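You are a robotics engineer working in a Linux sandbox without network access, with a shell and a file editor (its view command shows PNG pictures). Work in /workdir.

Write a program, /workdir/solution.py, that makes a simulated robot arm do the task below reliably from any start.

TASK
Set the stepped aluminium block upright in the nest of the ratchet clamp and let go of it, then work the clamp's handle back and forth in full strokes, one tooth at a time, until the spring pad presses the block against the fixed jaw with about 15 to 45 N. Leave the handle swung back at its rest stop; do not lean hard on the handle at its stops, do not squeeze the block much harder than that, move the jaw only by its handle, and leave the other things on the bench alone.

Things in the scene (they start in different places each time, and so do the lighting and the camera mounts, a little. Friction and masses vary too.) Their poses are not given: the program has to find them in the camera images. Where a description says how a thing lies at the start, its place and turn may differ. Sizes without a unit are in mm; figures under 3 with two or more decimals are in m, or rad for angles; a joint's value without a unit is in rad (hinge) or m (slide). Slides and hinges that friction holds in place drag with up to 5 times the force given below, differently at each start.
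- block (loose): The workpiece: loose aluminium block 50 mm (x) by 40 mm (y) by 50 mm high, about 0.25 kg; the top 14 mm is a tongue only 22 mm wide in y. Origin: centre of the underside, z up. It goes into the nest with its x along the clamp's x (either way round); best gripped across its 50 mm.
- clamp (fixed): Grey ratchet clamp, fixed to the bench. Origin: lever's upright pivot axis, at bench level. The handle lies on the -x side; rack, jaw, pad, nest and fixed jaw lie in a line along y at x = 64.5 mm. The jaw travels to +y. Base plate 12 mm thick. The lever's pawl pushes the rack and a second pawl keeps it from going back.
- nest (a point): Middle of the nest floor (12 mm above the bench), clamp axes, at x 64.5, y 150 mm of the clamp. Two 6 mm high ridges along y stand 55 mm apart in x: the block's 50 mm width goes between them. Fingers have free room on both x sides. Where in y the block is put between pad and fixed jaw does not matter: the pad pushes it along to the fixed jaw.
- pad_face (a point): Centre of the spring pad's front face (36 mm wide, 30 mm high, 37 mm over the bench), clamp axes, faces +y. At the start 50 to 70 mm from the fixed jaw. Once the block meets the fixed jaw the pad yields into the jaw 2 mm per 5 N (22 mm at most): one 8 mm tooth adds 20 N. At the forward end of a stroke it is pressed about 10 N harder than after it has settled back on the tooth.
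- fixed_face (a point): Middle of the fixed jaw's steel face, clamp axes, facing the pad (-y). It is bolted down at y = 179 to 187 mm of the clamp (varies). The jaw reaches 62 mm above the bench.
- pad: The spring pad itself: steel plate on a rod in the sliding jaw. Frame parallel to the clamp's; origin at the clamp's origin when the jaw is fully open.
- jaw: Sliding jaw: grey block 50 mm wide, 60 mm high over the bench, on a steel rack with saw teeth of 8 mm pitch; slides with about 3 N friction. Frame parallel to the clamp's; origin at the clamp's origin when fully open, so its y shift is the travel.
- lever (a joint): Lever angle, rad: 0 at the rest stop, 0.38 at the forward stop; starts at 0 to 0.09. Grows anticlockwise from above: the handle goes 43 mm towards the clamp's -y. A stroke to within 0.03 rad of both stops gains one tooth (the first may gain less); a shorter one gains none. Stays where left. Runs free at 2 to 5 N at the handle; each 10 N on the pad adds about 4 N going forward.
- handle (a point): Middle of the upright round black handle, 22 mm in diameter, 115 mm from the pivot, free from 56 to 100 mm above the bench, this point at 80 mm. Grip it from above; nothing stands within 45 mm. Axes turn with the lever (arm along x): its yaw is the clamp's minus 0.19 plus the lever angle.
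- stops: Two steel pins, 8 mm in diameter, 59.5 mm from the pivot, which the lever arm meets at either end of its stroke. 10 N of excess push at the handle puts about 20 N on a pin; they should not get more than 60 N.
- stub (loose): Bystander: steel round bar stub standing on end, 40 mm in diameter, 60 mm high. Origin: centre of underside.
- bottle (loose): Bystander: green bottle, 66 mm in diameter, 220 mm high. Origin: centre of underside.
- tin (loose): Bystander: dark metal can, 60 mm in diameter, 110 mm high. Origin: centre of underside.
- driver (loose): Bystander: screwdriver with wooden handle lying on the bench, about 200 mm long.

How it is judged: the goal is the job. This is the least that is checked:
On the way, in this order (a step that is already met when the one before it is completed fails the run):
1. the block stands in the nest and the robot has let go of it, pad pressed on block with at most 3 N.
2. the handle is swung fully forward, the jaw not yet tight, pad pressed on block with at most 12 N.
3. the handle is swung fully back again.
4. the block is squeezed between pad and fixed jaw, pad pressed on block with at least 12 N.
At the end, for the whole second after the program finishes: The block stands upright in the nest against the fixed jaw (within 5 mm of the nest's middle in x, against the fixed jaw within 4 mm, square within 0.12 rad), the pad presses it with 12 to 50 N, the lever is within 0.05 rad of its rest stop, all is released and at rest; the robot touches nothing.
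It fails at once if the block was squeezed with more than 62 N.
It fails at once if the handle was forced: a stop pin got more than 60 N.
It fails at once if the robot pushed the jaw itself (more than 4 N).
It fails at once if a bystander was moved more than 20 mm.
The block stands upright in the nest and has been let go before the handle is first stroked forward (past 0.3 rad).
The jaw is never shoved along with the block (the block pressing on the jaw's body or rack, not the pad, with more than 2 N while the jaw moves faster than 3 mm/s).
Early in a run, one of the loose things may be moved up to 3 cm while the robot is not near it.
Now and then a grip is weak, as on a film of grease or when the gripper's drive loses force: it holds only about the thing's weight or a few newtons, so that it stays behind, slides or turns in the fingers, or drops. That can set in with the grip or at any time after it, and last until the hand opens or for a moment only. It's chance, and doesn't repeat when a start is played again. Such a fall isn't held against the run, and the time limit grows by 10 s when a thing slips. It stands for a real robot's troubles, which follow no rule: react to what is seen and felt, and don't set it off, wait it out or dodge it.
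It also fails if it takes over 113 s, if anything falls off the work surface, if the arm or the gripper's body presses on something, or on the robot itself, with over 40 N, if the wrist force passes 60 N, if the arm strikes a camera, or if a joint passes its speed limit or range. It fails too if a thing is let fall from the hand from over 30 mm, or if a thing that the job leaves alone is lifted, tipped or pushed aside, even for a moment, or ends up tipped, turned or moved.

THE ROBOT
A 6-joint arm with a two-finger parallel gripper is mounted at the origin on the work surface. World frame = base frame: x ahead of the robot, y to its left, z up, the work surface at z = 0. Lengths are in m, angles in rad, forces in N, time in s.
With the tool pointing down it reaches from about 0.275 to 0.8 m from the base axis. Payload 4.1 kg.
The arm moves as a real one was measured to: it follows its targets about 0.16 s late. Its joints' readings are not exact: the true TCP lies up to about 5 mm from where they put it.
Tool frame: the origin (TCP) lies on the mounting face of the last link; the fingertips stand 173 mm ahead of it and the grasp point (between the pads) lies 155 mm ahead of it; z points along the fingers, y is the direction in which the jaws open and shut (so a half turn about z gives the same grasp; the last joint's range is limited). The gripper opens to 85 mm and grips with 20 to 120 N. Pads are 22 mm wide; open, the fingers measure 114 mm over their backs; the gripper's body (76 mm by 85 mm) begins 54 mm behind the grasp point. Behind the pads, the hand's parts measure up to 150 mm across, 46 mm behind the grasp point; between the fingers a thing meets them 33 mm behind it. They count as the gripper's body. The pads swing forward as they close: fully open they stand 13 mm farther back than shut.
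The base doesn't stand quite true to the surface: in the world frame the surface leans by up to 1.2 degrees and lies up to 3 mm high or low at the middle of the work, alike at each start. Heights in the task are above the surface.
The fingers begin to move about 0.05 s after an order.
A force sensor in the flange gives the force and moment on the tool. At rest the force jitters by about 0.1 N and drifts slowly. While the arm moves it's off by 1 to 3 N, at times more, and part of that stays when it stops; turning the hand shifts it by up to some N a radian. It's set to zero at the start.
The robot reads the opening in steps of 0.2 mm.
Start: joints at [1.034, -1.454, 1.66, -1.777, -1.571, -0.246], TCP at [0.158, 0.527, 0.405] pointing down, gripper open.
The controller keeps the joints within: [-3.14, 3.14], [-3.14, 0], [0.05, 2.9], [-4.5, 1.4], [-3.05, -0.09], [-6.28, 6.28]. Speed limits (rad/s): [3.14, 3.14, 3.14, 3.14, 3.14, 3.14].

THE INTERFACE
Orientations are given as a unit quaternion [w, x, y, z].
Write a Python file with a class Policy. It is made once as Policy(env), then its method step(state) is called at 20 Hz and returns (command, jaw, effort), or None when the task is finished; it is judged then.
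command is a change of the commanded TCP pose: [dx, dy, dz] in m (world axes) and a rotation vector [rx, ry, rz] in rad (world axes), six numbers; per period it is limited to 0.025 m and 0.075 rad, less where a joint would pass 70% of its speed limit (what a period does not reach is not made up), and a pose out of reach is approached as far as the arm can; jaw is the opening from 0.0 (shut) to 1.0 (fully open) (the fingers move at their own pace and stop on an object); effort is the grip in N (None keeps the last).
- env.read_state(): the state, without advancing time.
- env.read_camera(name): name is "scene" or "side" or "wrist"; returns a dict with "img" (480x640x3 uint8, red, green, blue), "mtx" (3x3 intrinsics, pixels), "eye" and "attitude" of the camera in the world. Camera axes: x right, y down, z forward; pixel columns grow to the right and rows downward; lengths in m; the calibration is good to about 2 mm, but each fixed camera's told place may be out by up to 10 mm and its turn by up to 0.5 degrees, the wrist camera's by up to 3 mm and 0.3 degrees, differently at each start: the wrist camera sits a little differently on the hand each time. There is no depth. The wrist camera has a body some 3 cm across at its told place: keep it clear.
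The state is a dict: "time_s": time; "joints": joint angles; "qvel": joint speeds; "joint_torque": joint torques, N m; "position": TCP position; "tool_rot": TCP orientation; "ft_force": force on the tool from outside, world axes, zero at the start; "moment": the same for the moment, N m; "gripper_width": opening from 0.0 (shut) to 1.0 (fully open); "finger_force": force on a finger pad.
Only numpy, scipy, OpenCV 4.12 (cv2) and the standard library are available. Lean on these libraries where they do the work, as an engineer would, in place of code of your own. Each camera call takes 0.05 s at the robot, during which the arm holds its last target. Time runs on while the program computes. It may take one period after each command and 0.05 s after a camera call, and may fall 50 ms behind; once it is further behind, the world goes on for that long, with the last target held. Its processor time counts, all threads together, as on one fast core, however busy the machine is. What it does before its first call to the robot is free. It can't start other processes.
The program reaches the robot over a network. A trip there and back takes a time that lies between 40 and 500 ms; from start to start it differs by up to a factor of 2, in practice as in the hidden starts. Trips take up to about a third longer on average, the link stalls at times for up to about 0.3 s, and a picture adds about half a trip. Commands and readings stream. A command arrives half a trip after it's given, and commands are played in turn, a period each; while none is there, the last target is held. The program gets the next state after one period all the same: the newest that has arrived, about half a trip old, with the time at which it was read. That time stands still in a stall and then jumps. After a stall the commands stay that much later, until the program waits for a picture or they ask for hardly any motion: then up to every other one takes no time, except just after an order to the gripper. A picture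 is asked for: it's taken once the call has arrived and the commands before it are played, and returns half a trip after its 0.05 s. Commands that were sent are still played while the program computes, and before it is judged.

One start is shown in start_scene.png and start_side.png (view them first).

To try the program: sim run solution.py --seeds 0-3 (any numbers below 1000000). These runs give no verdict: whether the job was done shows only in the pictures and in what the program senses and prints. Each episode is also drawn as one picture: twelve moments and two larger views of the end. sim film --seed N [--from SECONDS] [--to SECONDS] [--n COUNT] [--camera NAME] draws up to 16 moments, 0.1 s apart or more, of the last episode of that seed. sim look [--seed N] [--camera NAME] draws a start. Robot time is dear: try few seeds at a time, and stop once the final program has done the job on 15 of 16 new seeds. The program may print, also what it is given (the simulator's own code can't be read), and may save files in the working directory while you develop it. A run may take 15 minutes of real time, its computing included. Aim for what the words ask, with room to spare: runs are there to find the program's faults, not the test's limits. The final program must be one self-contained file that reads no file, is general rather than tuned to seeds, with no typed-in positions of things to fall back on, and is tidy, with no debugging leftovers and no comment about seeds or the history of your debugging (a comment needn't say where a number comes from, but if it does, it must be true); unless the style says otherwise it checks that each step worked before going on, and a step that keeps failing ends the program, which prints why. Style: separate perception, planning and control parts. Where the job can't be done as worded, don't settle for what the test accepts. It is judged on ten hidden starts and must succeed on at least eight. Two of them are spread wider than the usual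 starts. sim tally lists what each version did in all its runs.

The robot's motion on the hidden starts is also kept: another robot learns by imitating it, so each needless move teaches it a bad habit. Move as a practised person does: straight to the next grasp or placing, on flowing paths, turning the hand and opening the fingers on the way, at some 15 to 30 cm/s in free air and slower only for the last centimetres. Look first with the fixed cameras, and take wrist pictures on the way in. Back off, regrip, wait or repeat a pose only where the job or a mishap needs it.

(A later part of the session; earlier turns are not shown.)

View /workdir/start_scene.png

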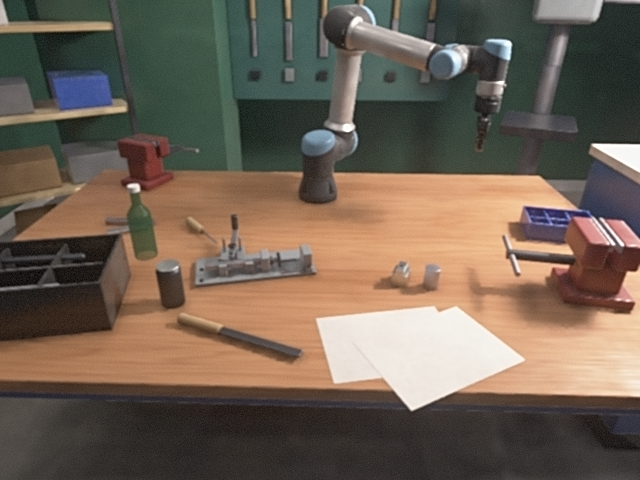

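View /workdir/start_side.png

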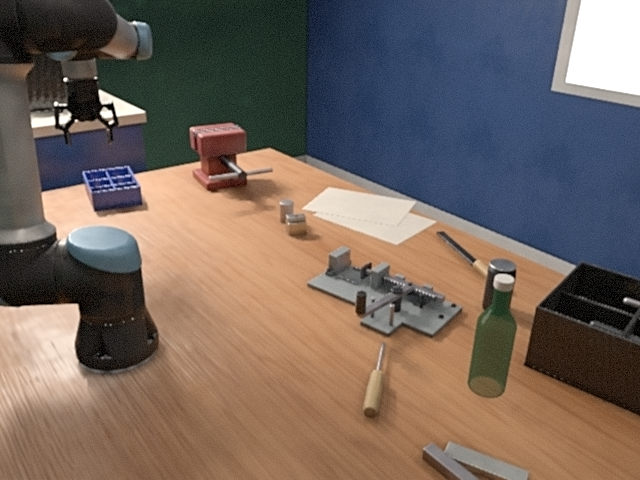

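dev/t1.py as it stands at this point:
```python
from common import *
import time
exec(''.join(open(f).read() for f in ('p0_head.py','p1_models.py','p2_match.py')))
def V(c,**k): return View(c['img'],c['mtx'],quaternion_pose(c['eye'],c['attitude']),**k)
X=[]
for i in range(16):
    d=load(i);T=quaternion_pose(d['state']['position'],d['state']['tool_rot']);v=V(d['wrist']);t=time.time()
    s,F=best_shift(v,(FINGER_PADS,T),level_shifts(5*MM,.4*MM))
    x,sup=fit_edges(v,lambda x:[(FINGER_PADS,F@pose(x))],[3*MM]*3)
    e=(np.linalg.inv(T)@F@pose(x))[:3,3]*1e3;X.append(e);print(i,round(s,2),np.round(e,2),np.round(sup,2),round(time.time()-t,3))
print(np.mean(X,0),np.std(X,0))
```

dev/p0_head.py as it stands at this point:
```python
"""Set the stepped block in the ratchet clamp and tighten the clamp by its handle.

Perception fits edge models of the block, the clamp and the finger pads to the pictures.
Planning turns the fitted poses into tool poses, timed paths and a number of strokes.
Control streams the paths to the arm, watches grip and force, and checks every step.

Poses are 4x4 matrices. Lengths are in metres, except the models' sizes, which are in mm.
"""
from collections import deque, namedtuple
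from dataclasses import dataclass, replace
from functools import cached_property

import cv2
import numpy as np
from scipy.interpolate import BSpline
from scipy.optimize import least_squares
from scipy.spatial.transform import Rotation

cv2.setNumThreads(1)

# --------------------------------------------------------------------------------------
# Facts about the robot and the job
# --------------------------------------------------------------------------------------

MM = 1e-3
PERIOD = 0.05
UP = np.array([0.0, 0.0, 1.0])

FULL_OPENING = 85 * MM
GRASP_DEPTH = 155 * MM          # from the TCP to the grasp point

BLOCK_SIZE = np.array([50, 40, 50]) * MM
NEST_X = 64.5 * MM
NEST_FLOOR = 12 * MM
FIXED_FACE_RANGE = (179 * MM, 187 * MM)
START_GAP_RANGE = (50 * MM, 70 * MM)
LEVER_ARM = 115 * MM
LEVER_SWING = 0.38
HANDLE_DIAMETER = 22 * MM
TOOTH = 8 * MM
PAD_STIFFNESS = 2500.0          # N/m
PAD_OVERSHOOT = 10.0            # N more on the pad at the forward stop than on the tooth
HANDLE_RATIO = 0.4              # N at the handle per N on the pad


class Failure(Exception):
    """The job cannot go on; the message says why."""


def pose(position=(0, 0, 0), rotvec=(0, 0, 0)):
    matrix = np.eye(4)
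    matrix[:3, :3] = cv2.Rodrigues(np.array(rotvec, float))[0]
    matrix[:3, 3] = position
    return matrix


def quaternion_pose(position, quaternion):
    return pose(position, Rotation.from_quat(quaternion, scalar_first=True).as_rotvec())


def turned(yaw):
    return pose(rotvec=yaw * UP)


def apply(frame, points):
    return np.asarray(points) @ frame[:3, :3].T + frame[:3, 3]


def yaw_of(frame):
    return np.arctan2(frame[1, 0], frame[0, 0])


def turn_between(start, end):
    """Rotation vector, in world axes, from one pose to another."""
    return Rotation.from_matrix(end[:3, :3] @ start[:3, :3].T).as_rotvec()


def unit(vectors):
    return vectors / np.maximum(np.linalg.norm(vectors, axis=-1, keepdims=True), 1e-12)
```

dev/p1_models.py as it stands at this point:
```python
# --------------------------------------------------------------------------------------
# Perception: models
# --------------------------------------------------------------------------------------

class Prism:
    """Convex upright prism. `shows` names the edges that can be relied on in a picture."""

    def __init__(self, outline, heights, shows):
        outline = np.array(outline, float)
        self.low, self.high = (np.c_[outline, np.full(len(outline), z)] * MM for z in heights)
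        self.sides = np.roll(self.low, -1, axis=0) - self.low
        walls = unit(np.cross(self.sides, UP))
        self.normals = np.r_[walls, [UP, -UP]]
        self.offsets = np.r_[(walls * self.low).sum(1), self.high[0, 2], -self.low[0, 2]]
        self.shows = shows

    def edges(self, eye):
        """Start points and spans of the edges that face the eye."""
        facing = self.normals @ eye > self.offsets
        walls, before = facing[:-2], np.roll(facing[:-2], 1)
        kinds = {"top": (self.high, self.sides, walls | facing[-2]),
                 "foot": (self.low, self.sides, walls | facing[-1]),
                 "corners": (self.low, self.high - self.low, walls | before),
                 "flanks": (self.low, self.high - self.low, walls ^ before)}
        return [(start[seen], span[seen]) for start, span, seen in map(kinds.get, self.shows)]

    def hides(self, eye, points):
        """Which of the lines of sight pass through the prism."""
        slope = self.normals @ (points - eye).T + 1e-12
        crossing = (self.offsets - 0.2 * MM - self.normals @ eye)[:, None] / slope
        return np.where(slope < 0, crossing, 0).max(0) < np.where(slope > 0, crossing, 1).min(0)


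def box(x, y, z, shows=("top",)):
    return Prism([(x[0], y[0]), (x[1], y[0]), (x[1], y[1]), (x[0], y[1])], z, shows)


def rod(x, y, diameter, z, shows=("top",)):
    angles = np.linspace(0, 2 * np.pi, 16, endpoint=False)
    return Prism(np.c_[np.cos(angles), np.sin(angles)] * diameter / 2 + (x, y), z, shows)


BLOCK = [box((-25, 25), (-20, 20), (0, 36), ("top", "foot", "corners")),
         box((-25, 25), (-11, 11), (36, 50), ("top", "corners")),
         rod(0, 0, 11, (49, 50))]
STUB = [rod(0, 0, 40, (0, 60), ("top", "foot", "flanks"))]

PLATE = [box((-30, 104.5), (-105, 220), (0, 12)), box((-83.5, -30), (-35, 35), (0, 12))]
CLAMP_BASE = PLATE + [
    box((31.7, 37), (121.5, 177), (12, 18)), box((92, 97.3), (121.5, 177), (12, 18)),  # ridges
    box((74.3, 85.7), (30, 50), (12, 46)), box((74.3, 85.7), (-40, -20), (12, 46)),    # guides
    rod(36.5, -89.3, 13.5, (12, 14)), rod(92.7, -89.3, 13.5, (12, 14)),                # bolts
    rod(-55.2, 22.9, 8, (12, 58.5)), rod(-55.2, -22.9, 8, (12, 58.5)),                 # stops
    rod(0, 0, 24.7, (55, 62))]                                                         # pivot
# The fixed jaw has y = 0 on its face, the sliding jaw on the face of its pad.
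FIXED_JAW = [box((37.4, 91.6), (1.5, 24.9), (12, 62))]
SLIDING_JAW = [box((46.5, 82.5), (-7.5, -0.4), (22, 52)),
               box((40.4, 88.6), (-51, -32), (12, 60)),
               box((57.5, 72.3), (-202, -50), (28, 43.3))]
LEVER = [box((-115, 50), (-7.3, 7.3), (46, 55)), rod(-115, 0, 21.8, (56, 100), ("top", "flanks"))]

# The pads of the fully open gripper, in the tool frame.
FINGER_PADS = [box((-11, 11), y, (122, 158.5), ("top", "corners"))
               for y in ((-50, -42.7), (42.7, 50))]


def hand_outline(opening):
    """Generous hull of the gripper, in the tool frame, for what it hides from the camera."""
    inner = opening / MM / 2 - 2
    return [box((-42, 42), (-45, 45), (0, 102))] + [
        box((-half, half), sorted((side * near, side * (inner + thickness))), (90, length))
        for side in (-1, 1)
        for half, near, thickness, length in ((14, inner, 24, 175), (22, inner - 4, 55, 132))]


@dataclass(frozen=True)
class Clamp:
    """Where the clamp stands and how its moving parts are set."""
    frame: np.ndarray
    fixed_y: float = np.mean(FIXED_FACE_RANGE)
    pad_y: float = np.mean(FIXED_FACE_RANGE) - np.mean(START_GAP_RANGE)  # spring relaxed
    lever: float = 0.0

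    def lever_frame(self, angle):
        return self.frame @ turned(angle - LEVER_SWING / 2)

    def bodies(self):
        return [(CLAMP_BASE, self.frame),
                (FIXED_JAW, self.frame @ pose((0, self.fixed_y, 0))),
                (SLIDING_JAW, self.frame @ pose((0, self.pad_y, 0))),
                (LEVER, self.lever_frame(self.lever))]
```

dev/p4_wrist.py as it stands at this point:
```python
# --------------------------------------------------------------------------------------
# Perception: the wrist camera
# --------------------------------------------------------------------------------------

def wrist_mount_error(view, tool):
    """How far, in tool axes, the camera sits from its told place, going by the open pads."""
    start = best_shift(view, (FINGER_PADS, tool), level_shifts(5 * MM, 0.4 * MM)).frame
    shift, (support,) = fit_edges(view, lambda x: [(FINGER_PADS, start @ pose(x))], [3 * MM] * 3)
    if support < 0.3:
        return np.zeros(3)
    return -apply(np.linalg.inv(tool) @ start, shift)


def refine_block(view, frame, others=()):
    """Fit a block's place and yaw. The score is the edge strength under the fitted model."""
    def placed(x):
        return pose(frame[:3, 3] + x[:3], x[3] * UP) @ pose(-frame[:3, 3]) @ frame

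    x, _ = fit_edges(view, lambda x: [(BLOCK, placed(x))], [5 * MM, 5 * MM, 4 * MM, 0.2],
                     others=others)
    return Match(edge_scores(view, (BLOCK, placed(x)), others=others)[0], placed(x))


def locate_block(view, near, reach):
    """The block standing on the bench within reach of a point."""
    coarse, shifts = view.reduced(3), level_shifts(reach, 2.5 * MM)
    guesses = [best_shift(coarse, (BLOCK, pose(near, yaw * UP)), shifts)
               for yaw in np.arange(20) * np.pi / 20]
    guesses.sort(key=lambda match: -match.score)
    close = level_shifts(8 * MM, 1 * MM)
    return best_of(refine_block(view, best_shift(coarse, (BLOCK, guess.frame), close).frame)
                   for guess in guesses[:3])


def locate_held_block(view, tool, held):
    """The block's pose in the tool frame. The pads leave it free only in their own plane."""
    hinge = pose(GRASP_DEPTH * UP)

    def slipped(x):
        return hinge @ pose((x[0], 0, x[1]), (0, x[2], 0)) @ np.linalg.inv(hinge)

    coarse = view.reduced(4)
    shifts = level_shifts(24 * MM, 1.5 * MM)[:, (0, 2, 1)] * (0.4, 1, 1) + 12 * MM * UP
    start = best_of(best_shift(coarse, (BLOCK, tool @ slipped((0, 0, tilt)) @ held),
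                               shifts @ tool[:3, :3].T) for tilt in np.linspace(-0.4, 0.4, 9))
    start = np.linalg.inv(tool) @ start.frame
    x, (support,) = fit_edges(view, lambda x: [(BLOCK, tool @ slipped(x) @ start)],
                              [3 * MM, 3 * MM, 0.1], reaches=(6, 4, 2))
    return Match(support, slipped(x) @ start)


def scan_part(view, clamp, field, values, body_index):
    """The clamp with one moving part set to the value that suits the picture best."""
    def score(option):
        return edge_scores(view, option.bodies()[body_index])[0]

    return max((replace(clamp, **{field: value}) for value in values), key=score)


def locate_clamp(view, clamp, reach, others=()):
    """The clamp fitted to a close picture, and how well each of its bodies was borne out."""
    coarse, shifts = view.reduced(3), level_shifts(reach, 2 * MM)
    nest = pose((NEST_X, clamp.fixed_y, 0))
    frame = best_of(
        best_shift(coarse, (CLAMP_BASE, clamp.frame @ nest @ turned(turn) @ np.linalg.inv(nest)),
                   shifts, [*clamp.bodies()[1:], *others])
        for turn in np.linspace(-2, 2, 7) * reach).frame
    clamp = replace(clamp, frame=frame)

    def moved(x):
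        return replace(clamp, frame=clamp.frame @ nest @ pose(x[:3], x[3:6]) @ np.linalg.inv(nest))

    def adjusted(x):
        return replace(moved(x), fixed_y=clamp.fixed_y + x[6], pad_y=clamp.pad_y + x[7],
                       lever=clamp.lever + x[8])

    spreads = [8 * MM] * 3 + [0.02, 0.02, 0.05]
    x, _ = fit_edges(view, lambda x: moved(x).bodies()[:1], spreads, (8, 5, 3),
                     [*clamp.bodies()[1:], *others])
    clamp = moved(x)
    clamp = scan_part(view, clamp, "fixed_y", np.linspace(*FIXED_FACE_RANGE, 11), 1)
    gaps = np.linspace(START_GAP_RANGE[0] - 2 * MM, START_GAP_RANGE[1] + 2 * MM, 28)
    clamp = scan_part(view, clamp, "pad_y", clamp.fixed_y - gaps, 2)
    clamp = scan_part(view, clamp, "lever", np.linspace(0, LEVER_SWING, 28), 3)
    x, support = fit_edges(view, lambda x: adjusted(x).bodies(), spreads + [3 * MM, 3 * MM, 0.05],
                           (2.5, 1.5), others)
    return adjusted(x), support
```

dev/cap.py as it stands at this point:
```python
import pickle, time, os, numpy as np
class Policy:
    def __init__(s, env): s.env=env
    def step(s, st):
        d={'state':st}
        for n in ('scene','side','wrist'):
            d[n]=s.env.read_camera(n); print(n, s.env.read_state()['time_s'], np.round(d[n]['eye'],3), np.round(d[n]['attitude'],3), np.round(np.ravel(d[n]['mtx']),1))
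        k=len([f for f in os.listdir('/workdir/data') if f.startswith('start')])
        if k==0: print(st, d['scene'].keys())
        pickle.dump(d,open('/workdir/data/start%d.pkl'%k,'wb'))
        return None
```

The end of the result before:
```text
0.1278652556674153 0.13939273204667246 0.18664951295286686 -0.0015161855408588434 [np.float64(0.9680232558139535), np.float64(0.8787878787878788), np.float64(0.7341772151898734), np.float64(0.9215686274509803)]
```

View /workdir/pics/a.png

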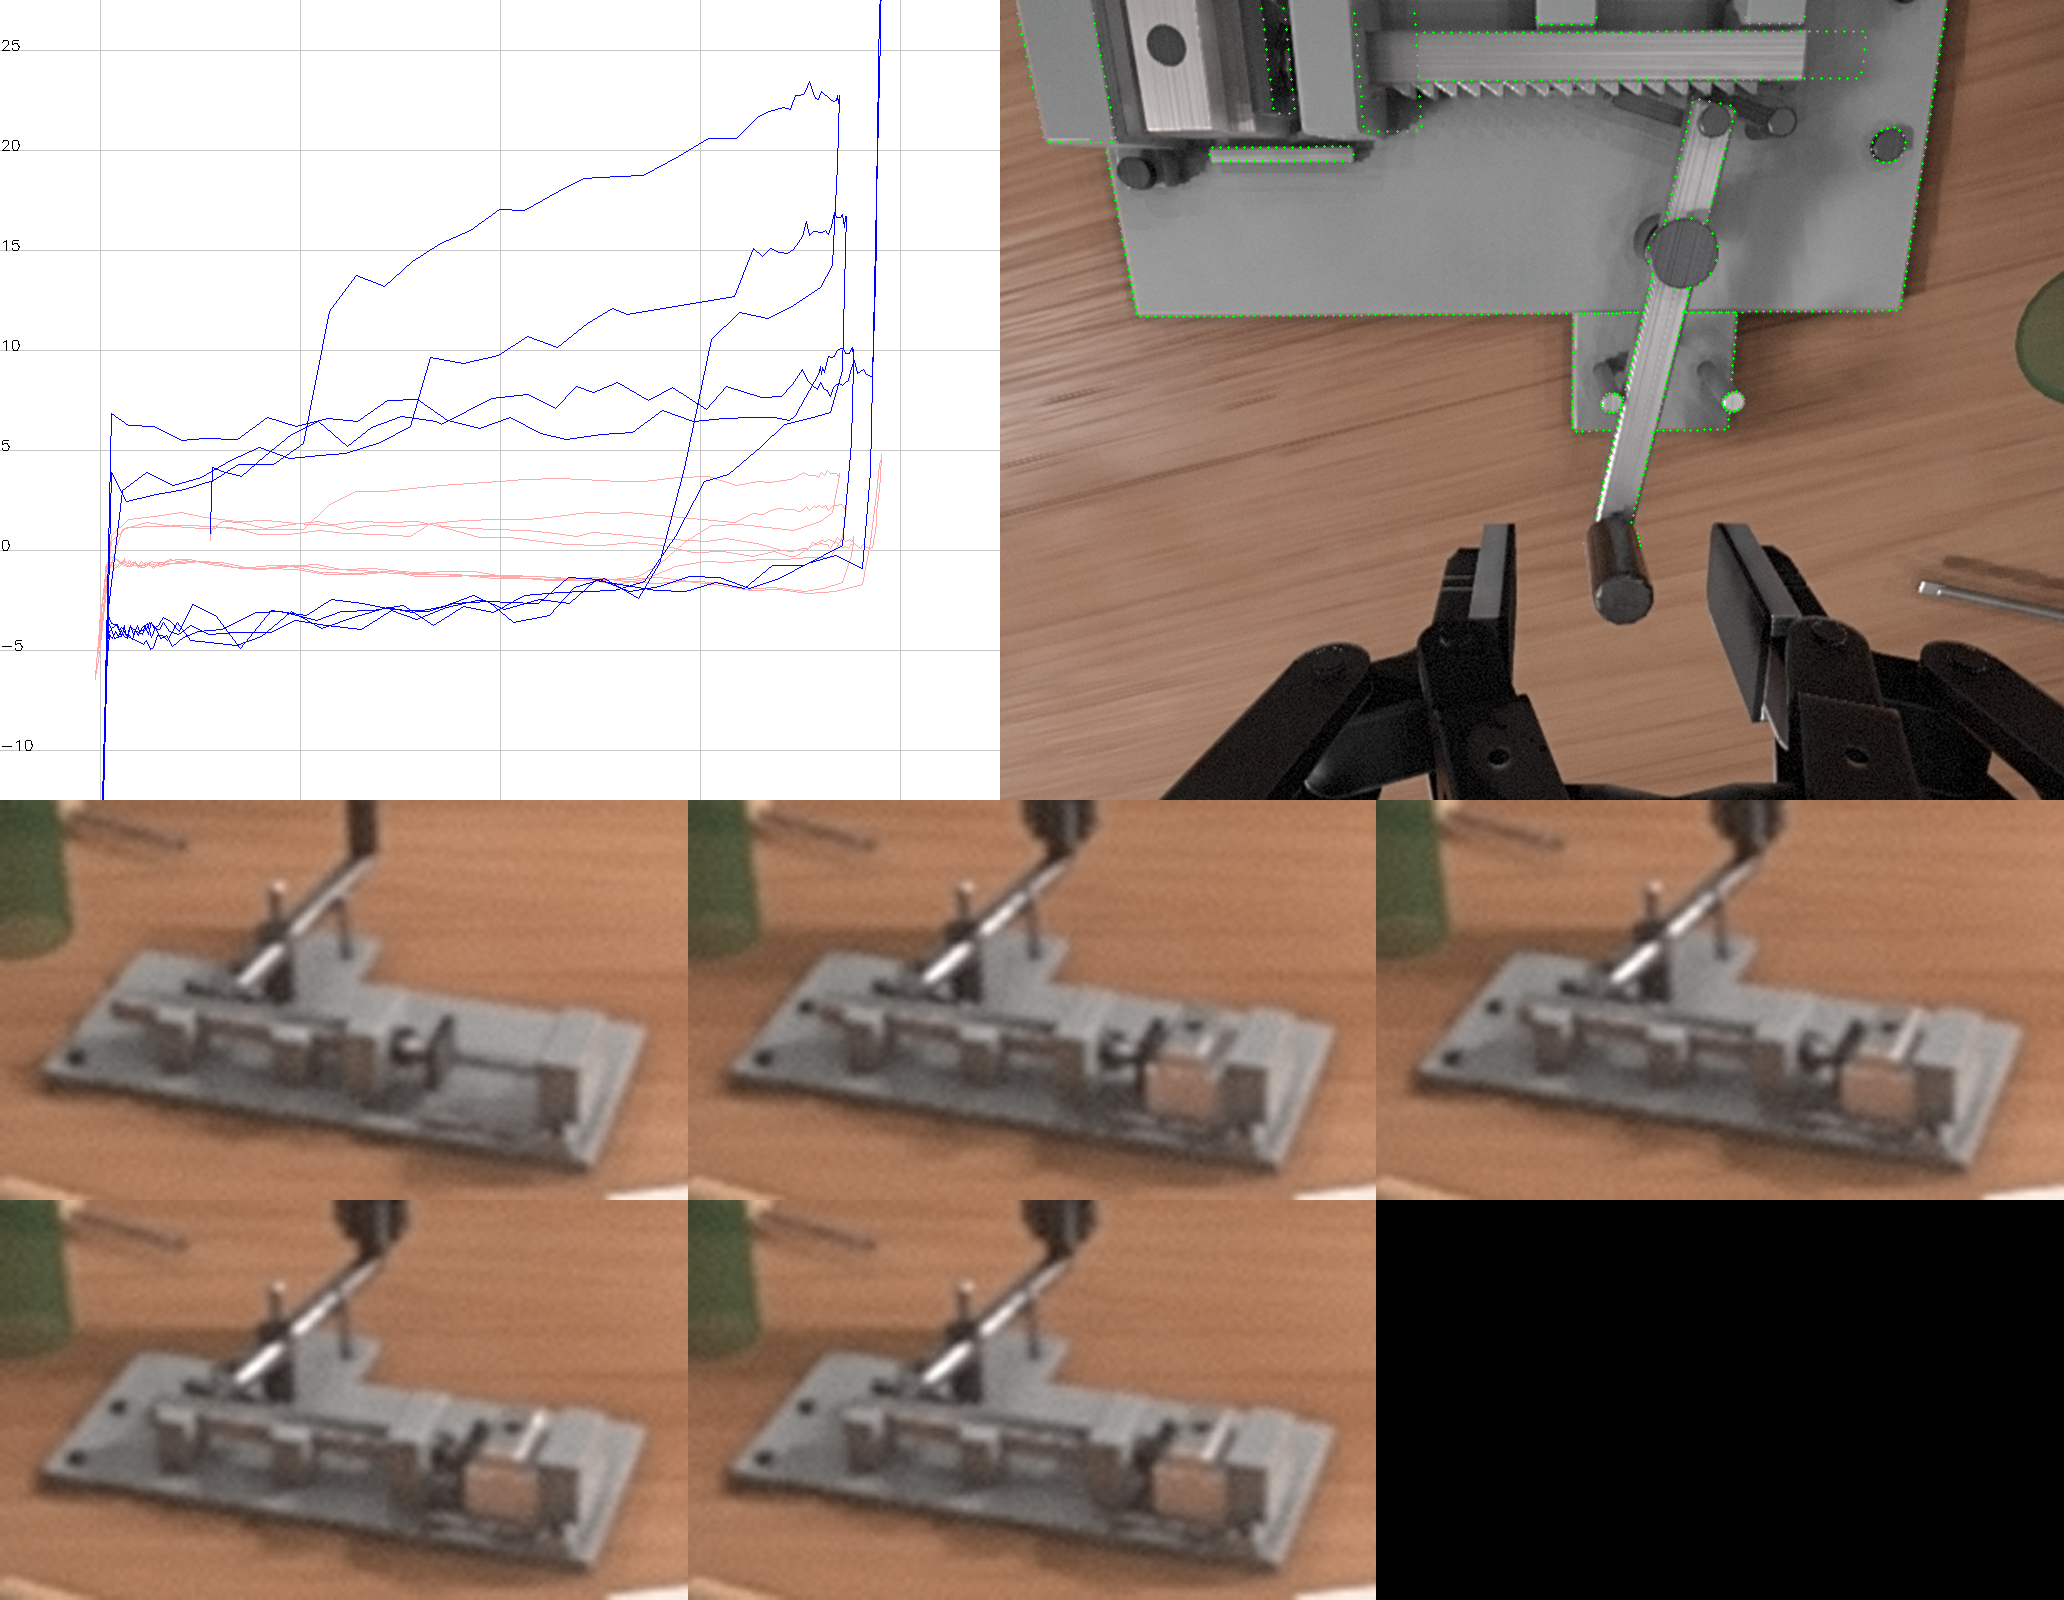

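```bash
cd /workdir/dev; python3 - <<'E'
def sub(f,*pairs):
    s=open(f).read()
    for a,b in pairs:
        assert a in s,(f,a); s=s.replace(a,b)
    open(f,'w').write(s)
sub('p0_head.py',("PAD_OVERSHOOT = 10.0            # N more on the pad at the forward stop than on the tooth\n",""),
("TOOTH = 8 * MM\n","TOOTH = 8 * MM\nTOOTH_PHASE = 7 * MM            # the ratchet holds the relaxed pad at this y plus whole teeth\nTOOTH_ANGLE = 0.29              # lever angle at which a stroke brings the jaw to the next tooth\n"))
sub('p1_models.py',('''SLIDING_JAW = [box((46.5, 82.5), (-7.5, -0.4), (22, 52)),
               box((40.4, 88.6), (-51, -32), (12, 60)),
               box((57.5, 72.3), (-202, -50), (28, 43.3))]''','''SLIDING_JAW = [box((40.4, 88.6), (-51, -32), (12, 60)), box((57.5, 72.3), (-202, -50), (28, 43.3))]
PAD = [box((46.5, 82.5), (-7.5, -0.4), (22, 52))]'''),
('''                (LEVER, self''','''                (PAD, self.frame @ pose((0, min(self.pad_y, self.fixed_y - BLOCK_SIZE[1]), 0))),
                (LEVER, self'''),("rod(0, 0, 11,","rod(0, 0, 12,"),
('''    def bodies(self):''','''    def squeeze(self):
        """Force of the pad on a block in the nest; below zero while there is still play."""
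        return (self.pad_y + BLOCK_SIZE[1] - self.fixed_y) * PAD_STIFFNESS

    def bodies(self):'''))
sub('p4_wrist.py',("    coarse = view.reduced(4)\n","    view = View(view.image, view.matrix, view.frame)\n    coarse = view.reduced(4)\n"),
('''def scan_part(view, clamp, field, values, body_index):
    """The clamp with one moving part set to the value that suits the picture best."""
    def score(option):
        return edge_scores(view, option.bodies()[body_index])[0]
''','''def scan_part(view, clamp, field, values, parts):
    """The clamp with a field set to the value at which the parts it moves match best."""
    def score(option):
        return sum(edge_scores(view, body)[0] for body in option.bodies() if body[0] in parts)
'''),("11), 1)","11), [FIXED_JAW])"),
('''    gaps = np.linspace(START_GAP_RANGE[0] - 2 * MM, START_GAP_RANGE[1] + 2 * MM, 28)
    clamp = scan_part(view, clamp, "pad_y", clamp.fixed_y - gaps, 2)''','''    gaps = np.arange(gap_range[0] - 3 * MM, gap_range[1] + 3 * MM, 0.8 * MM)
    clamp = scan_part(view, clamp, "pad_y", clamp.fixed_y - gaps, [SLIDING_JAW, PAD])'''),("28), 3)","28), [LEVER])"),
("def locate_clamp(view, clamp, reach, others=()):","def locate_clamp(view, clamp, reach, others=(), gap_range=START_GAP_RANGE):"))
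E
cat >> p4_wrist.py <<'E'
class Eyes:
    """Takes pictures and corrects the cameras' told places."""

    def __init__(self, env, tool):
        self.env = env
        self.shifts = dict.fromkeys(("scene", "side", "wrist"), np.zeros(3))
        wrist = self.view("wrist")
        self.mount = np.linalg.inv(tool) @ wrist.frame
        self.mount_error = wrist_mount_error(wrist, tool)

    def view(self, name):
        shot = self.env.read_camera(name)
        frame = quaternion_pose(shot["eye"] + self.shifts[name], shot["attitude"])
        return View(shot["img"], np.array(shot["mtx"]), frame)

    def survey(self):
        """The clamp and the likely blocks, roughly, from the fixed cameras."""
        scene, side = self.view("scene"), self.view("side")
        clamp, (self.shifts["scene"], self.shifts["side"]) = find_clamp(scene, side)
        scene.eye += self.shifts["scene"]
        side.eye += self.shifts["side"]
        return clamp, find_blocks(scene, side, clamp)

    def wrist(self, opening):
        """A wrist view, and the tool pose at which it was taken."""
        view = self.view("wrist")
        tool = view.frame @ np.linalg.inv(self.mount)
        frame = tool @ pose(self.mount_error) @ self.mount
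        return View(view.image, view.matrix, frame, [(hand_outline(opening), tool)]), tool


E
cat >> p5_plan.py <<'E'
def block_grasp(block, tool):
    """Grasp across the block's length, of the two the one that turns the hand least."""
    return min((tool_at(block, BLOCK_GRIP_HEIGHT * UP, yaw) for yaw in (np.pi / 2, -np.pi / 2)),
               key=lambda grasp: np.linalg.norm(turn_between(tool, grasp)))


def block_viewpoint(grasp):
    return grasp @ pose((-15 * MM, 0, -90 * MM))


def nest_viewpoint(clamp):
    """Above the nest, with the held block clear of the jaws."""
    return tool_at(nest_place(clamp), 103 * MM * UP, np.pi / 2)


def clamp_viewpoint(clamp):
    """Between nest and handle, where the wrist camera sees both."""
    return tool_at(clamp.frame, (-40 * MM, 45 * MM, 185 * MM), 0)


def nest_place(clamp, gap=5 * MM):
    """Pose of a block in the nest. The usual gap to the fixed jaw is half the least play."""
    return clamp.frame @ pose((NEST_X, clamp.fixed_y - gap - BLOCK_SIZE[1] / 2, NEST_FLOOR))


def placing_pose(place, held, tool):
    """Tool pose that puts the held block at the place, either way round."""
    return min((place @ turned(yaw) @ np.linalg.inv(held) for yaw in (0, np.pi)),
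               key=lambda option: np.linalg.norm(turn_between(tool, option)))


def descent(start, end, straight, slow):
    """Path that lines up with the end pose early and comes straight down on it."""
    above = -end[:3, 2]
    height = max((start - end)[:3, 3] @ above, straight)
    via = [end[:3, 3] + above * (straight + side * 0.7 * (height - straight)) for side in (1, -1)]
    return flowing_path(start, end, via, (0, 0.5), slow)


def ascent(start, end, clear):
    """Path that rises almost straight by `clear`, then swings over to the end pose."""
    top = start[:3, 3] + 1.4 * clear * UP
    onward = end[:3, 3] - top
    bend = top + onward * min(0.06 / np.linalg.norm(onward), 0.5)
    return flowing_path(start, end, [top, bend], (0.25, 1))


def swing(start, end):
    """Lever angles, one per period, that ease into the end of the swing."""
    gone = np.linspace(0, abs(end - start) + 1e-6, 60)
    rates = np.where(gone > gone[-1] - 0.03, 0.2, 0.65)
    return start + np.sign(end - start) * schedule(gone, rates, acceleration=3.5)


def after_stroke(clamp, felt):
    """The clamp one tooth on, or on another tooth if the felt squeeze clearly says so."""
    teeth = np.floor((clamp.pad_y + 1.5 * MM - TOOTH_PHASE) / TOOTH) + 1
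    clamp = replace(clamp, pad_y=TOOTH_PHASE + teeth * TOOTH)
    surplus = (felt - max(clamp.squeeze(), 0)) / (TOOTH * PAD_STIFFNESS)
    return replace(clamp, pad_y=clamp.pad_y + round(surplus) * TOOTH)


def tight_enough(clamp, felt):
    """Stopping at the first tooth past 20 N leaves 20 to 40 N."""
    return 0.7 * clamp.squeeze() + 0.3 * felt >= 20


E
cat > p6_control.py <<'E'
# --------------------------------------------------------------------------------------
# Control. Motions are generators that yield one command per period.
# --------------------------------------------------------------------------------------

ARM_STIFFNESS = 12000.0         # N/m at the fingers, roughly
BLOCK_OPENING, BLOCK_EFFORT = 66 * MM, 25.0
HANDLE_OPENING, HANDLE_EFFORT = 42 * MM, 50.0
TRIES = 4


class Arm:
    """Keeps the commanded pose and the latest readings, and offers the basic motions."""

    def __init__(self, state):
        self.time = -1.0
        self.forces = deque(maxlen=6)
        self.update(state)
        self.target = self.pose
        self.jaw, self.effort = 1.0, BLOCK_EFFORT

    def update(self, state):
        self.fresh = state["time_s"] > self.time
        self.time = state["time_s"]
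        self.pose = quaternion_pose(state["position"], state["tool_rot"])
        self.wrench = np.r_[state["ft_force"], state["moment"]]
        self.opening = state["gripper_width"] * FULL_OPENING
        self.pinch = state["finger_force"]
        if self.fresh:
            self.forces.append(self.wrench)

    def steady_wrench(self):
        return np.median(self.forces, axis=0)

    def holds(self, width):
        return self.pinch > 0.4 * self.effort and abs(self.opening - width) < 4 * MM

    def command(self, target):
        change = np.r_[(target - self.target)[:3, 3], turn_between(self.target, target)]
        self.target = target
        return change, self.jaw, self.effort

    def follow(self, path, until=lambda: False):
        """Play a path; returns True if `until` cut it short."""
        for target in path:
            yield self.command(target)
            if until():
                return True
        return False

    def wait(self, seconds, until=lambda: False):
        return (yield from self.follow([self.target] * round(seconds / PERIOD), until))

    def open_to(self, opening):
        self.jaw = opening / FULL_OPENING

    def release(self, opening):
        self.open_to(opening)
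        clear = min(self.opening + 3 * MM, opening - 3 * MM)
        if not (yield from self.wait(2.0, lambda: self.opening > clear)):
            raise Failure("the gripper does not open")

    def grip(self, width, effort):
        """Close on a thing of the given width; returns whether it is held firmly."""
        self.jaw, self.effort = 0.0, effort
        yield from self.wait(1.3, lambda: self.holds(width) or self.opening < width - 8 * MM)
        return self.holds(width)

    def touch_down(self, path):
        """Follow a path downward and creep on until something bears; returns whether it did."""
        halfway = len(path) // 3
        yield from self.follow(path[:halfway])
        free = self.steady_wrench()[2]
        creep = [pose(-depth * UP) @ path[-1] for depth in np.arange(0, 6 * MM, 3 * MM * PERIOD)]
        return (yield from self.follow(path[halfway:] + creep,
                                       lambda: self.wrench[2] - free > 4 or self.opening < 0.015))


class Handle:
    """Works the lever with the handle between the pads."""
    MARGIN = 0.008              # rad kept from each stop
    GRIP_GIVE = 0.00025         # rad by which the lever trails the hand, per N of push
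    ARM_GIVE = 0.0005           # rad by which the hand trails its command, per N of push
    STOP_PUSH = 8.0             # N of extra push that tells a stop
    STOP_ZONE = 0.035           # rad before a stop within which it may be met

    def __init__(self, arm, clamp):
        self.arm, self.clamp = arm, clamp
        self.commanded = clamp.lever
        self.relief = np.zeros(3)
        self.tare = arm.steady_wrench()
        self.ends = {1: LEVER_SWING - self.MARGIN, -1: self.MARGIN}

    def push(self):
        """The hand's whole torque about the pivot, as a forward force at the handle."""
        force, moment = np.split(self.arm.wrench - self.tare, 2)
        reach = (self.arm.pose - self.clamp.frame)[:3, 3]
        return -(np.cross(reach, force) + moment) @ self.clamp.frame[:3, 2] / LEVER_ARM

    def angle(self):
        x, y, _ = apply(np.linalg.inv(self.clamp.lever_frame(0)) @ self.arm.pose, GRASP_DEPTH * UP)
        return np.arctan2(-y, -x) - self.GRIP_GIVE * self.push()

    def command(self, angle):
        """Move along the arc, giving way to the forces that do not turn the lever."""
        axes = self.clamp.lever_frame(angle)[:3, :3]
        if self.arm.fresh:
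            strain = (self.arm.wrench - self.tare)[:3] @ axes * (1, 0, 1) / ARM_STIFFNESS
            self.relief = np.clip(self.relief + 1.2 * PERIOD * strain, -5 * MM, 5 * MM)
        self.commanded = angle
        return self.arm.command(pose(axes @ self.relief) @ handle_pose(self.clamp, angle))

    def take(self):
        """Grip the handle, opening and closing again while the grip is weak."""
        for _ in range(TRIES):
            if (yield from self.arm.grip(HANDLE_DIAMETER, HANDLE_EFFORT)):
                return
            print("weak grip on the handle: gripping again")
            yield from self.arm.release(HANDLE_OPENING)
        raise Failure("the handle cannot be gripped")

    def try_swing(self, direction, record):
        """Swing to a stop, recording (angle, push); returns False if the grip gives way."""
        end = self.ends[direction]
        angles = swing(self.commanded, end)
        running = lead = creep = 0.0
        for tick in range(len(angles) + round(3 / PERIOD)):
            lead += 0.3 * ((self.GRIP_GIVE + self.ARM_GIVE) * max(running, 0) - lead)
            yield self.command(angles[min(tick, len(angles) - 1)] + direction * (lead + creep))
            if not self.arm.fresh:
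                continue
            if not self.arm.holds(HANDLE_DIAMETER):
                return False
            to_go, push = direction * (end - self.angle()), direction * self.push()
            if push > 50:
                raise Failure("the lever is jammed")
            if to_go > self.STOP_ZONE or not record:
                running = push
                record.append((self.angle(), push))
            elif push > max(running, 0) + self.STOP_PUSH and to_go < 0.02:
                self.ends[direction] = self.angle() - direction * self.MARGIN
                return True
            if to_go < 0.006:
                return True
            if tick > len(angles) + 0.35 / PERIOD:
                creep += 0.02 * PERIOD
        raise Failure("the lever does not reach its stop")

    def swing_to_stop(self, direction):
        """Swing forward (1) or back (-1); returns the push felt around the tooth angle."""
        record = []
        for _ in range(TRIES):
            if (yield from self.try_swing(direction, record)):
                window = TOOTH_ANGLE + np.linspace(-0.045, 0.045, 10)
                return np.interp(window, *np.transpose(sorted(record))).mean()
            print("the grip on the handle gave way: gripping again")
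            yield from self.arm.release(HANDLE_OPENING)
            yield from self.take()
        raise Failure("the handle keeps slipping")


class Policy:
    def __init__(self, env):
        self.env = env
        self.arm = self.eyes = self.clamp = None
        self.job = self.run()

    def step(self, state):
        if self.arm is None:
            self.arm = Arm(state)
        self.arm.update(state)
        try:
            return next(self.job, None)
        except Failure as failure:
            print(f"stopped: {failure}")
            return None

    def run(self):
        self.eyes = Eyes(self.env, self.arm.pose)
        self.clamp, blocks = self.eyes.survey()
        yield from self.load_block([match.frame for match in blocks[:2]])
        yield from self.tighten()

    def look(self):
        return self.eyes.wrist(self.arm.opening)

    def see_clamp(self, view, reach, block, gap_range=START_GAP_RANGE):
        clamp, support = locate_clamp(view, self.clamp, reach, [(BLOCK, block)], gap_range)
        if support[0] < 0.6:
            raise Failure("the clamp does not match its model in the wrist picture")
        self.clamp = clamp

    def load_block(self, guesses):
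        arm = self.arm
        guess = guesses[0]
        for attempt in range(TRIES):
            arm.open_to(BLOCK_OPENING)
            yield from arm.follow(flowing_path(arm.target, block_viewpoint(block_grasp(guess, arm.target))))
            block = locate_block(self.look()[0], guess[:3, 3], 60 * MM)
            if block.score < 0.55:
                raise Failure("no block")
            guess = block.frame
            grasp = block_grasp(block.frame, arm.target)
            yield from arm.follow(descent(arm.target, grasp, 48 * MM, [(8 * MM, 0.06)]))
            if not (yield from arm.grip(BLOCK_SIZE[0], BLOCK_EFFORT)):
                print("weak")
                yield from arm.release(BLOCK_OPENING)
                continue
            if (yield from arm.follow(ascent(grasp, nest_viewpoint(self.clamp), 62 * MM), lambda: arm.opening < 0.044)):
                print("lost")
                guess = pose(arm.pose[:3, 3] * (1, 1, 0), yaw_of(guess) * UP)
                continue
            view, tool = self.look()
            held = locate_held_block(view, tool, np.linalg.inv(grasp) @ block.frame)
            self.see_clamp(view, 40 * MM, tool @ held.frame)
            place = placing_pose(nest_place(self.clamp), held.frame, tool)
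            yield from arm.touch_down(descent(arm.target, place, 56 * MM, [(55 * MM, 0.12), (7 * MM, 0.03)]))
            yield from arm.release(BLOCK_OPENING)
            yield from arm.follow(ascent(arm.target, clamp_viewpoint(self.clamp), 50 * MM))
            view, _ = self.look()
            self.see_clamp(view, 8 * MM, nest_place(self.clamp))
            block = refine_block(view, nest_place(self.clamp), self.clamp.bodies())
            if block.score > 0.55:
                return
            raise Failure("not in nest")

    def tighten(self):
        arm = self.arm
        arm.open_to(HANDLE_OPENING)
        grasp = handle_pose(self.clamp, self.clamp.lever)
        yield from arm.follow(descent(arm.target, grasp, 42 * MM, [(8 * MM, 0.06)]))
        handle = Handle(arm, self.clamp)
        yield from handle.take()
        idle = None
        for _ in range(10):
            push = yield from handle.swing_to_stop(1)
            yield from handle.swing_to_stop(-1)
            idle = push if idle is None else idle
            felt = (push - idle) / HANDLE_RATIO
            self.clamp = after_stroke(self.clamp, felt)
            print(f"push {push:.1f} felt {felt:.1f} model {self.clamp.squeeze():.1f}", handle.ends, handle.relief)
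            if tight_enough(self.clamp, felt):
                break
        yield from arm.release(HANDLE_OPENING)
        yield from arm.follow(ascent(arm.target, clamp_viewpoint(self.clamp), 40 * MM))
        gap = self.clamp.fixed_y - self.clamp.pad_y
        self.see_clamp(self.look()[0], 8 * MM, nest_place(self.clamp, 0), (gap - TOOTH, gap + TOOTH))
        print("seen", self.clamp.squeeze())
E
cat > wrap.py <<'E'

import pickle as _pk, os as _os
_P=Policy
def _tr(name,fmt):
    f=globals()[name]
    def g(*a,**k):
        r=f(*a,**k); print('  [%.1f]'%_now[0],name,fmt(r,a)); _calls.append((name,[(x.image,x.matrix,x.frame.copy()) if isinstance(x,View) else None for x in a][0],r)); return r
    globals()[name]=g
_now=[0];_calls=[]
_tr('locate_block',lambda r,a:'%.2f %s d%s yaw %.2f up %.1f'%(r.score,np.round(r.frame[:3,3]*1e3,1),np.round((r.frame[:3,3]-a[1])*1e3)[:2],yaw_of(r.frame),r.frame[2,2]))
_tr('locate_held_block',lambda r,a:'%.2f %s %.3f'%(r.score,np.round((r.frame-a[2])[:3,3]*1e3,1),turn_between(a[2],r.frame)[1]))
_tr('locate_clamp',lambda r,a:'%s d%s z%.1f n%s fix %.1f pad %.1f lev %.3f'%(np.round(r[1],2),np.round(apply(r[0].frame,(.0645,.16,.012))*1e3-apply(a[1].frame,(.0645,.16,.012))*1e3,1),r[0].frame[2,3]*1e3,np.round(r[0].frame[:2,2],3),r[0].fixed_y*1e3,r[0].pad_y*1e3,r[0].lever))
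class Policy(_P):
    log=[]
    def step(s,st):
        _now[0]=st['time_s']
        r=None
        try: r=_P.step(s,st)
        finally:
            s.log.append((st,s.arm.target.copy(),s.arm.jaw))
            if r is None:
                k=len([f for f in _os.listdir('/workdir/data') if f.startswith('run')]);print('  saved run',k)
                cl=[(n,v,(vars(x[0]),x[1]) if n=='locate_clamp' else tuple(x)) for n,v,x in _calls]
                _pk.dump((cl,s.log,vars(s.clamp)),open('/workdir/data/run%d.pkl'%k,'wb'))
        return r
E
cat > go.sh <<'E'
cd /workdir/dev; cat p[0-9]_*.py > ../solution.py; cat ../solution.py wrap.py $2 > traced.py; cd ..; sim run dev/traced.py --seeds $1
E
bash go.sh 1-4
```

```text
seed 1: ran (25.12 s, 0.78 s of it while the program computed)
  peaks (forces smoothed over 0.04 s; joint_speed as a share of its limit): {'wrist_N': 24.95, 'joint_speed': 0.37}
  printed:
      [3.5] locate_block 0.68 [569.  267.9  -3.1] d[ 3. 16.] yaw 3.08 up 1.0
      [6.4] locate_held_block 0.81 [ 0.1  0.  -1.9] 0.002
      [6.4] locate_clamp [0.93 0.74 0.   0.   0.  ] d[0.4 6.9 2.9] z3.1 n[-0.038  0.007] fix 181.1 pad 134.4 lev 0.000
      [10.8] locate_clamp [0.88 0.52 0.82 0.96 0.64] d[-0.6 -0.  -0.3] z1.6 n[-0.021 -0.002] fix 181.4 pad 122.4 lev 0.074
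    push 2.1 felt 0.0 model -35.9 {1: 0.372, -1: 0.008} [-0.00010975  0.          0.00103936]
    push 2.1 felt -0.2 model -15.9 {1: 0.372, -1: 0.008} [-4.55447201e-05  0.00000000e+00  1.06367099e-03]
    push 3.7 felt 3.8 model 4.1 {1: 0.372, -1: 0.008} [1.99744274e-05 0.00000000e+00 1.07045326e-03]
    push 10.5 felt 20.9 model 24.1 {1: 0.372, -1: 0.008} [7.35537195e-05 0.00000000e+00 1.06912326e-03]
      [23.4] locate_clamp [0.91 0.65 0.81 0.93 0.59] d[-0.3  0.3 -0.3] z1.7 n[-0.025  0.   ] fix 182.5 pad 151.1 lev 0.017
    seen 21.40074566205269
      saved run 0
seed 2: ran (25.49 s, 0.75 s of it while the program computed)
  peaks (forces smoothed over 0.04 s; joint_speed as a share of its limit): {'wrist_N': 29.3, 'joint_speed': 0.39}
  printed:
      [2.9] locate_block 0.71 [371.  341.1  -4.3] d[17.  7.] yaw 0.41 up 1.0
      [6.8] locate_held_block 0.65 [ 0.1  0.  -0.4] 0.005
      [6.8] locate_clamp [0.89 0.81 0.   0.   0.  ] d[-4.6 -9.9  1.4] z-0.2 n[-0.009 -0.006] fix 181.7 pad 134.4 lev 0.000
      [10.9] locate_clamp [0.87 0.76 0.92 0.96 0.96] d[-0.5 -3.1  1.4] z2.1 n[-0.021  0.009] fix 185.0 pad 125.5 lev 0.018
    push 4.0 felt 0.0 model -45.0 {1: 0.372, -1: 0.008} [-0.00032254  0.          0.00109674]
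    push 4.7 felt 1.7 model -25.0 {1: 0.372, -1: 0.008} [-0.00021741  0.          0.00109898]
    push 10.6 felt 16.5 model 15.0 {1: 0.372, -1: 0.008} [-0.00014467  0.          0.00104591]
    push 17.5 felt 33.6 model 35.0 {1: 0.372, -1: 0.008} [-9.43546468e-05  0.00000000e+00  1.08749159e-03]
      [23.8] locate_clamp [0.89 0.97 0.9  0.96 0.98] d[ 0.7  0.3 -0.2] z2.1 n[-0.019  0.008] fix 185.2 pad 160.0 lev 0.008
    seen 36.90432683273709
      saved run 2
seed 3: ran (26.42 s, 0.8 s of it while the program computed)
  peaks (forces smoothed over 0.04 s; joint_speed as a share of its limit): {'wrist_N': 27.7, 'joint_speed': 0.37}
  printed:
      [3.6] locate_block 0.74 [426.5 176.7  -3. ] d[18.  4.] yaw 2.98 up 1.0
      [6.9] locate_held_block 0.78 [-0.   0.   0.3] -0.005
      [6.9] locate_clamp [0.9 0.7 0.  0.  0. ] d[-1.7  2.6  2.3] z0.9 n[-0.032  0.003] fix 181.5 pad 134.4 lev 0.000
      [11.2] locate_clamp [0.89 0.7  0.94 0.96 0.96] d[ 0.3 -1.  -0.1] z1.4 n[-0.022  0.003] fix 182.8 pad 119.4 lev 0.046
    push 4.3 felt 0.0 model -39.5 {1: 0.372, -1: 0.008} [-0.00028937  0.          0.00093607]
    push 4.5 felt 0.6 model -19.5 {1: 0.372, -1: 0.008} [-0.00017858  0.          0.00089003]
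    push 6.1 felt 4.6 model 0.5 {1: 0.372, -1: 0.008} [-0.00012327  0.          0.00086503]
    push 13.0 felt 21.8 model 20.5 {1: 0.372, -1: 0.008} [-2.82135610e-07  0.00000000e+00  8.44712341e-04]
      [24.6] locate_clamp [0.9  0.66 0.88 0.88 0.99] d[ 0.1  0.  -0. ] z1.5 n[-0.023  0.004] fix 182.8 pad 152.1 lev 0.007
    seen 23.37527449999571
      saved run 1
seed 4: ran (28.56 s, 0.78 s of it while the program computed)
  peaks (forces smoothed over 0.04 s; joint_speed as a share of its limit): {'wrist_N': 26.73, 'joint_speed': 0.38}
  printed:
      [3.5] locate_block 0.58 [369.4 303.8  -2.7] d[19.  8.] yaw 0.53 up 1.0
      [8.0] locate_held_block 0.58 [-1.  -0.   4.9] 0.006
      [8.0] locate_clamp [0.89 0.66 0.   0.   0.  ] d[19.7  4.2  0.9] z2.0 n[-0.011  0.015] fix 180.4 pad 133.6 lev 0.000
      [12.9] locate_clamp [0.93 0.82 0.89 0.93 0.98] d[-0.2 -0.5  0.2] z-0.3 n[-0.022  0.005] fix 182.2 pad 125.6 lev 0.074
    push 2.8 felt 0.0 model -17.9 {1: 0.372, -1: 0.008} [-0.00025407  0.          0.00080963]
    push 2.7 felt -0.2 model 2.1 {1: 0.372, -1: 0.008} [-0.00014647  0.          0.00070898]
    push 4.6 felt 4.7 model 2.1 {1: 0.372, -1: 0.008} [-9.95967054e-05  0.00000000e+00  6.89598630e-04]
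    push 11.9 felt 22.9 model 22.1 {1: 0.372, -1: 0.008} [-1.91581417e-05  0.00000000e+00  6.46084861e-04]
      [26.7] locate_clamp [0.94 0.74 0.9  1.   0.95] d[-0.1  0.1 -0.4] z-0.3 n[-0.02   0.006] fix 182.3 pad 152.1 lev 0.006
    seen 24.362890459897965
      saved run 3
seed 1 drawn, picture: /workdir/pics/film_46_1.png
seed 2 drawn, picture: /workdir/pics/film_46_2.png
seed 3 drawn, picture: /workdir/pics/film_46_3.png
seed 4 drawn, picture: /workdir/pics/film_46_4.png
4 run
```

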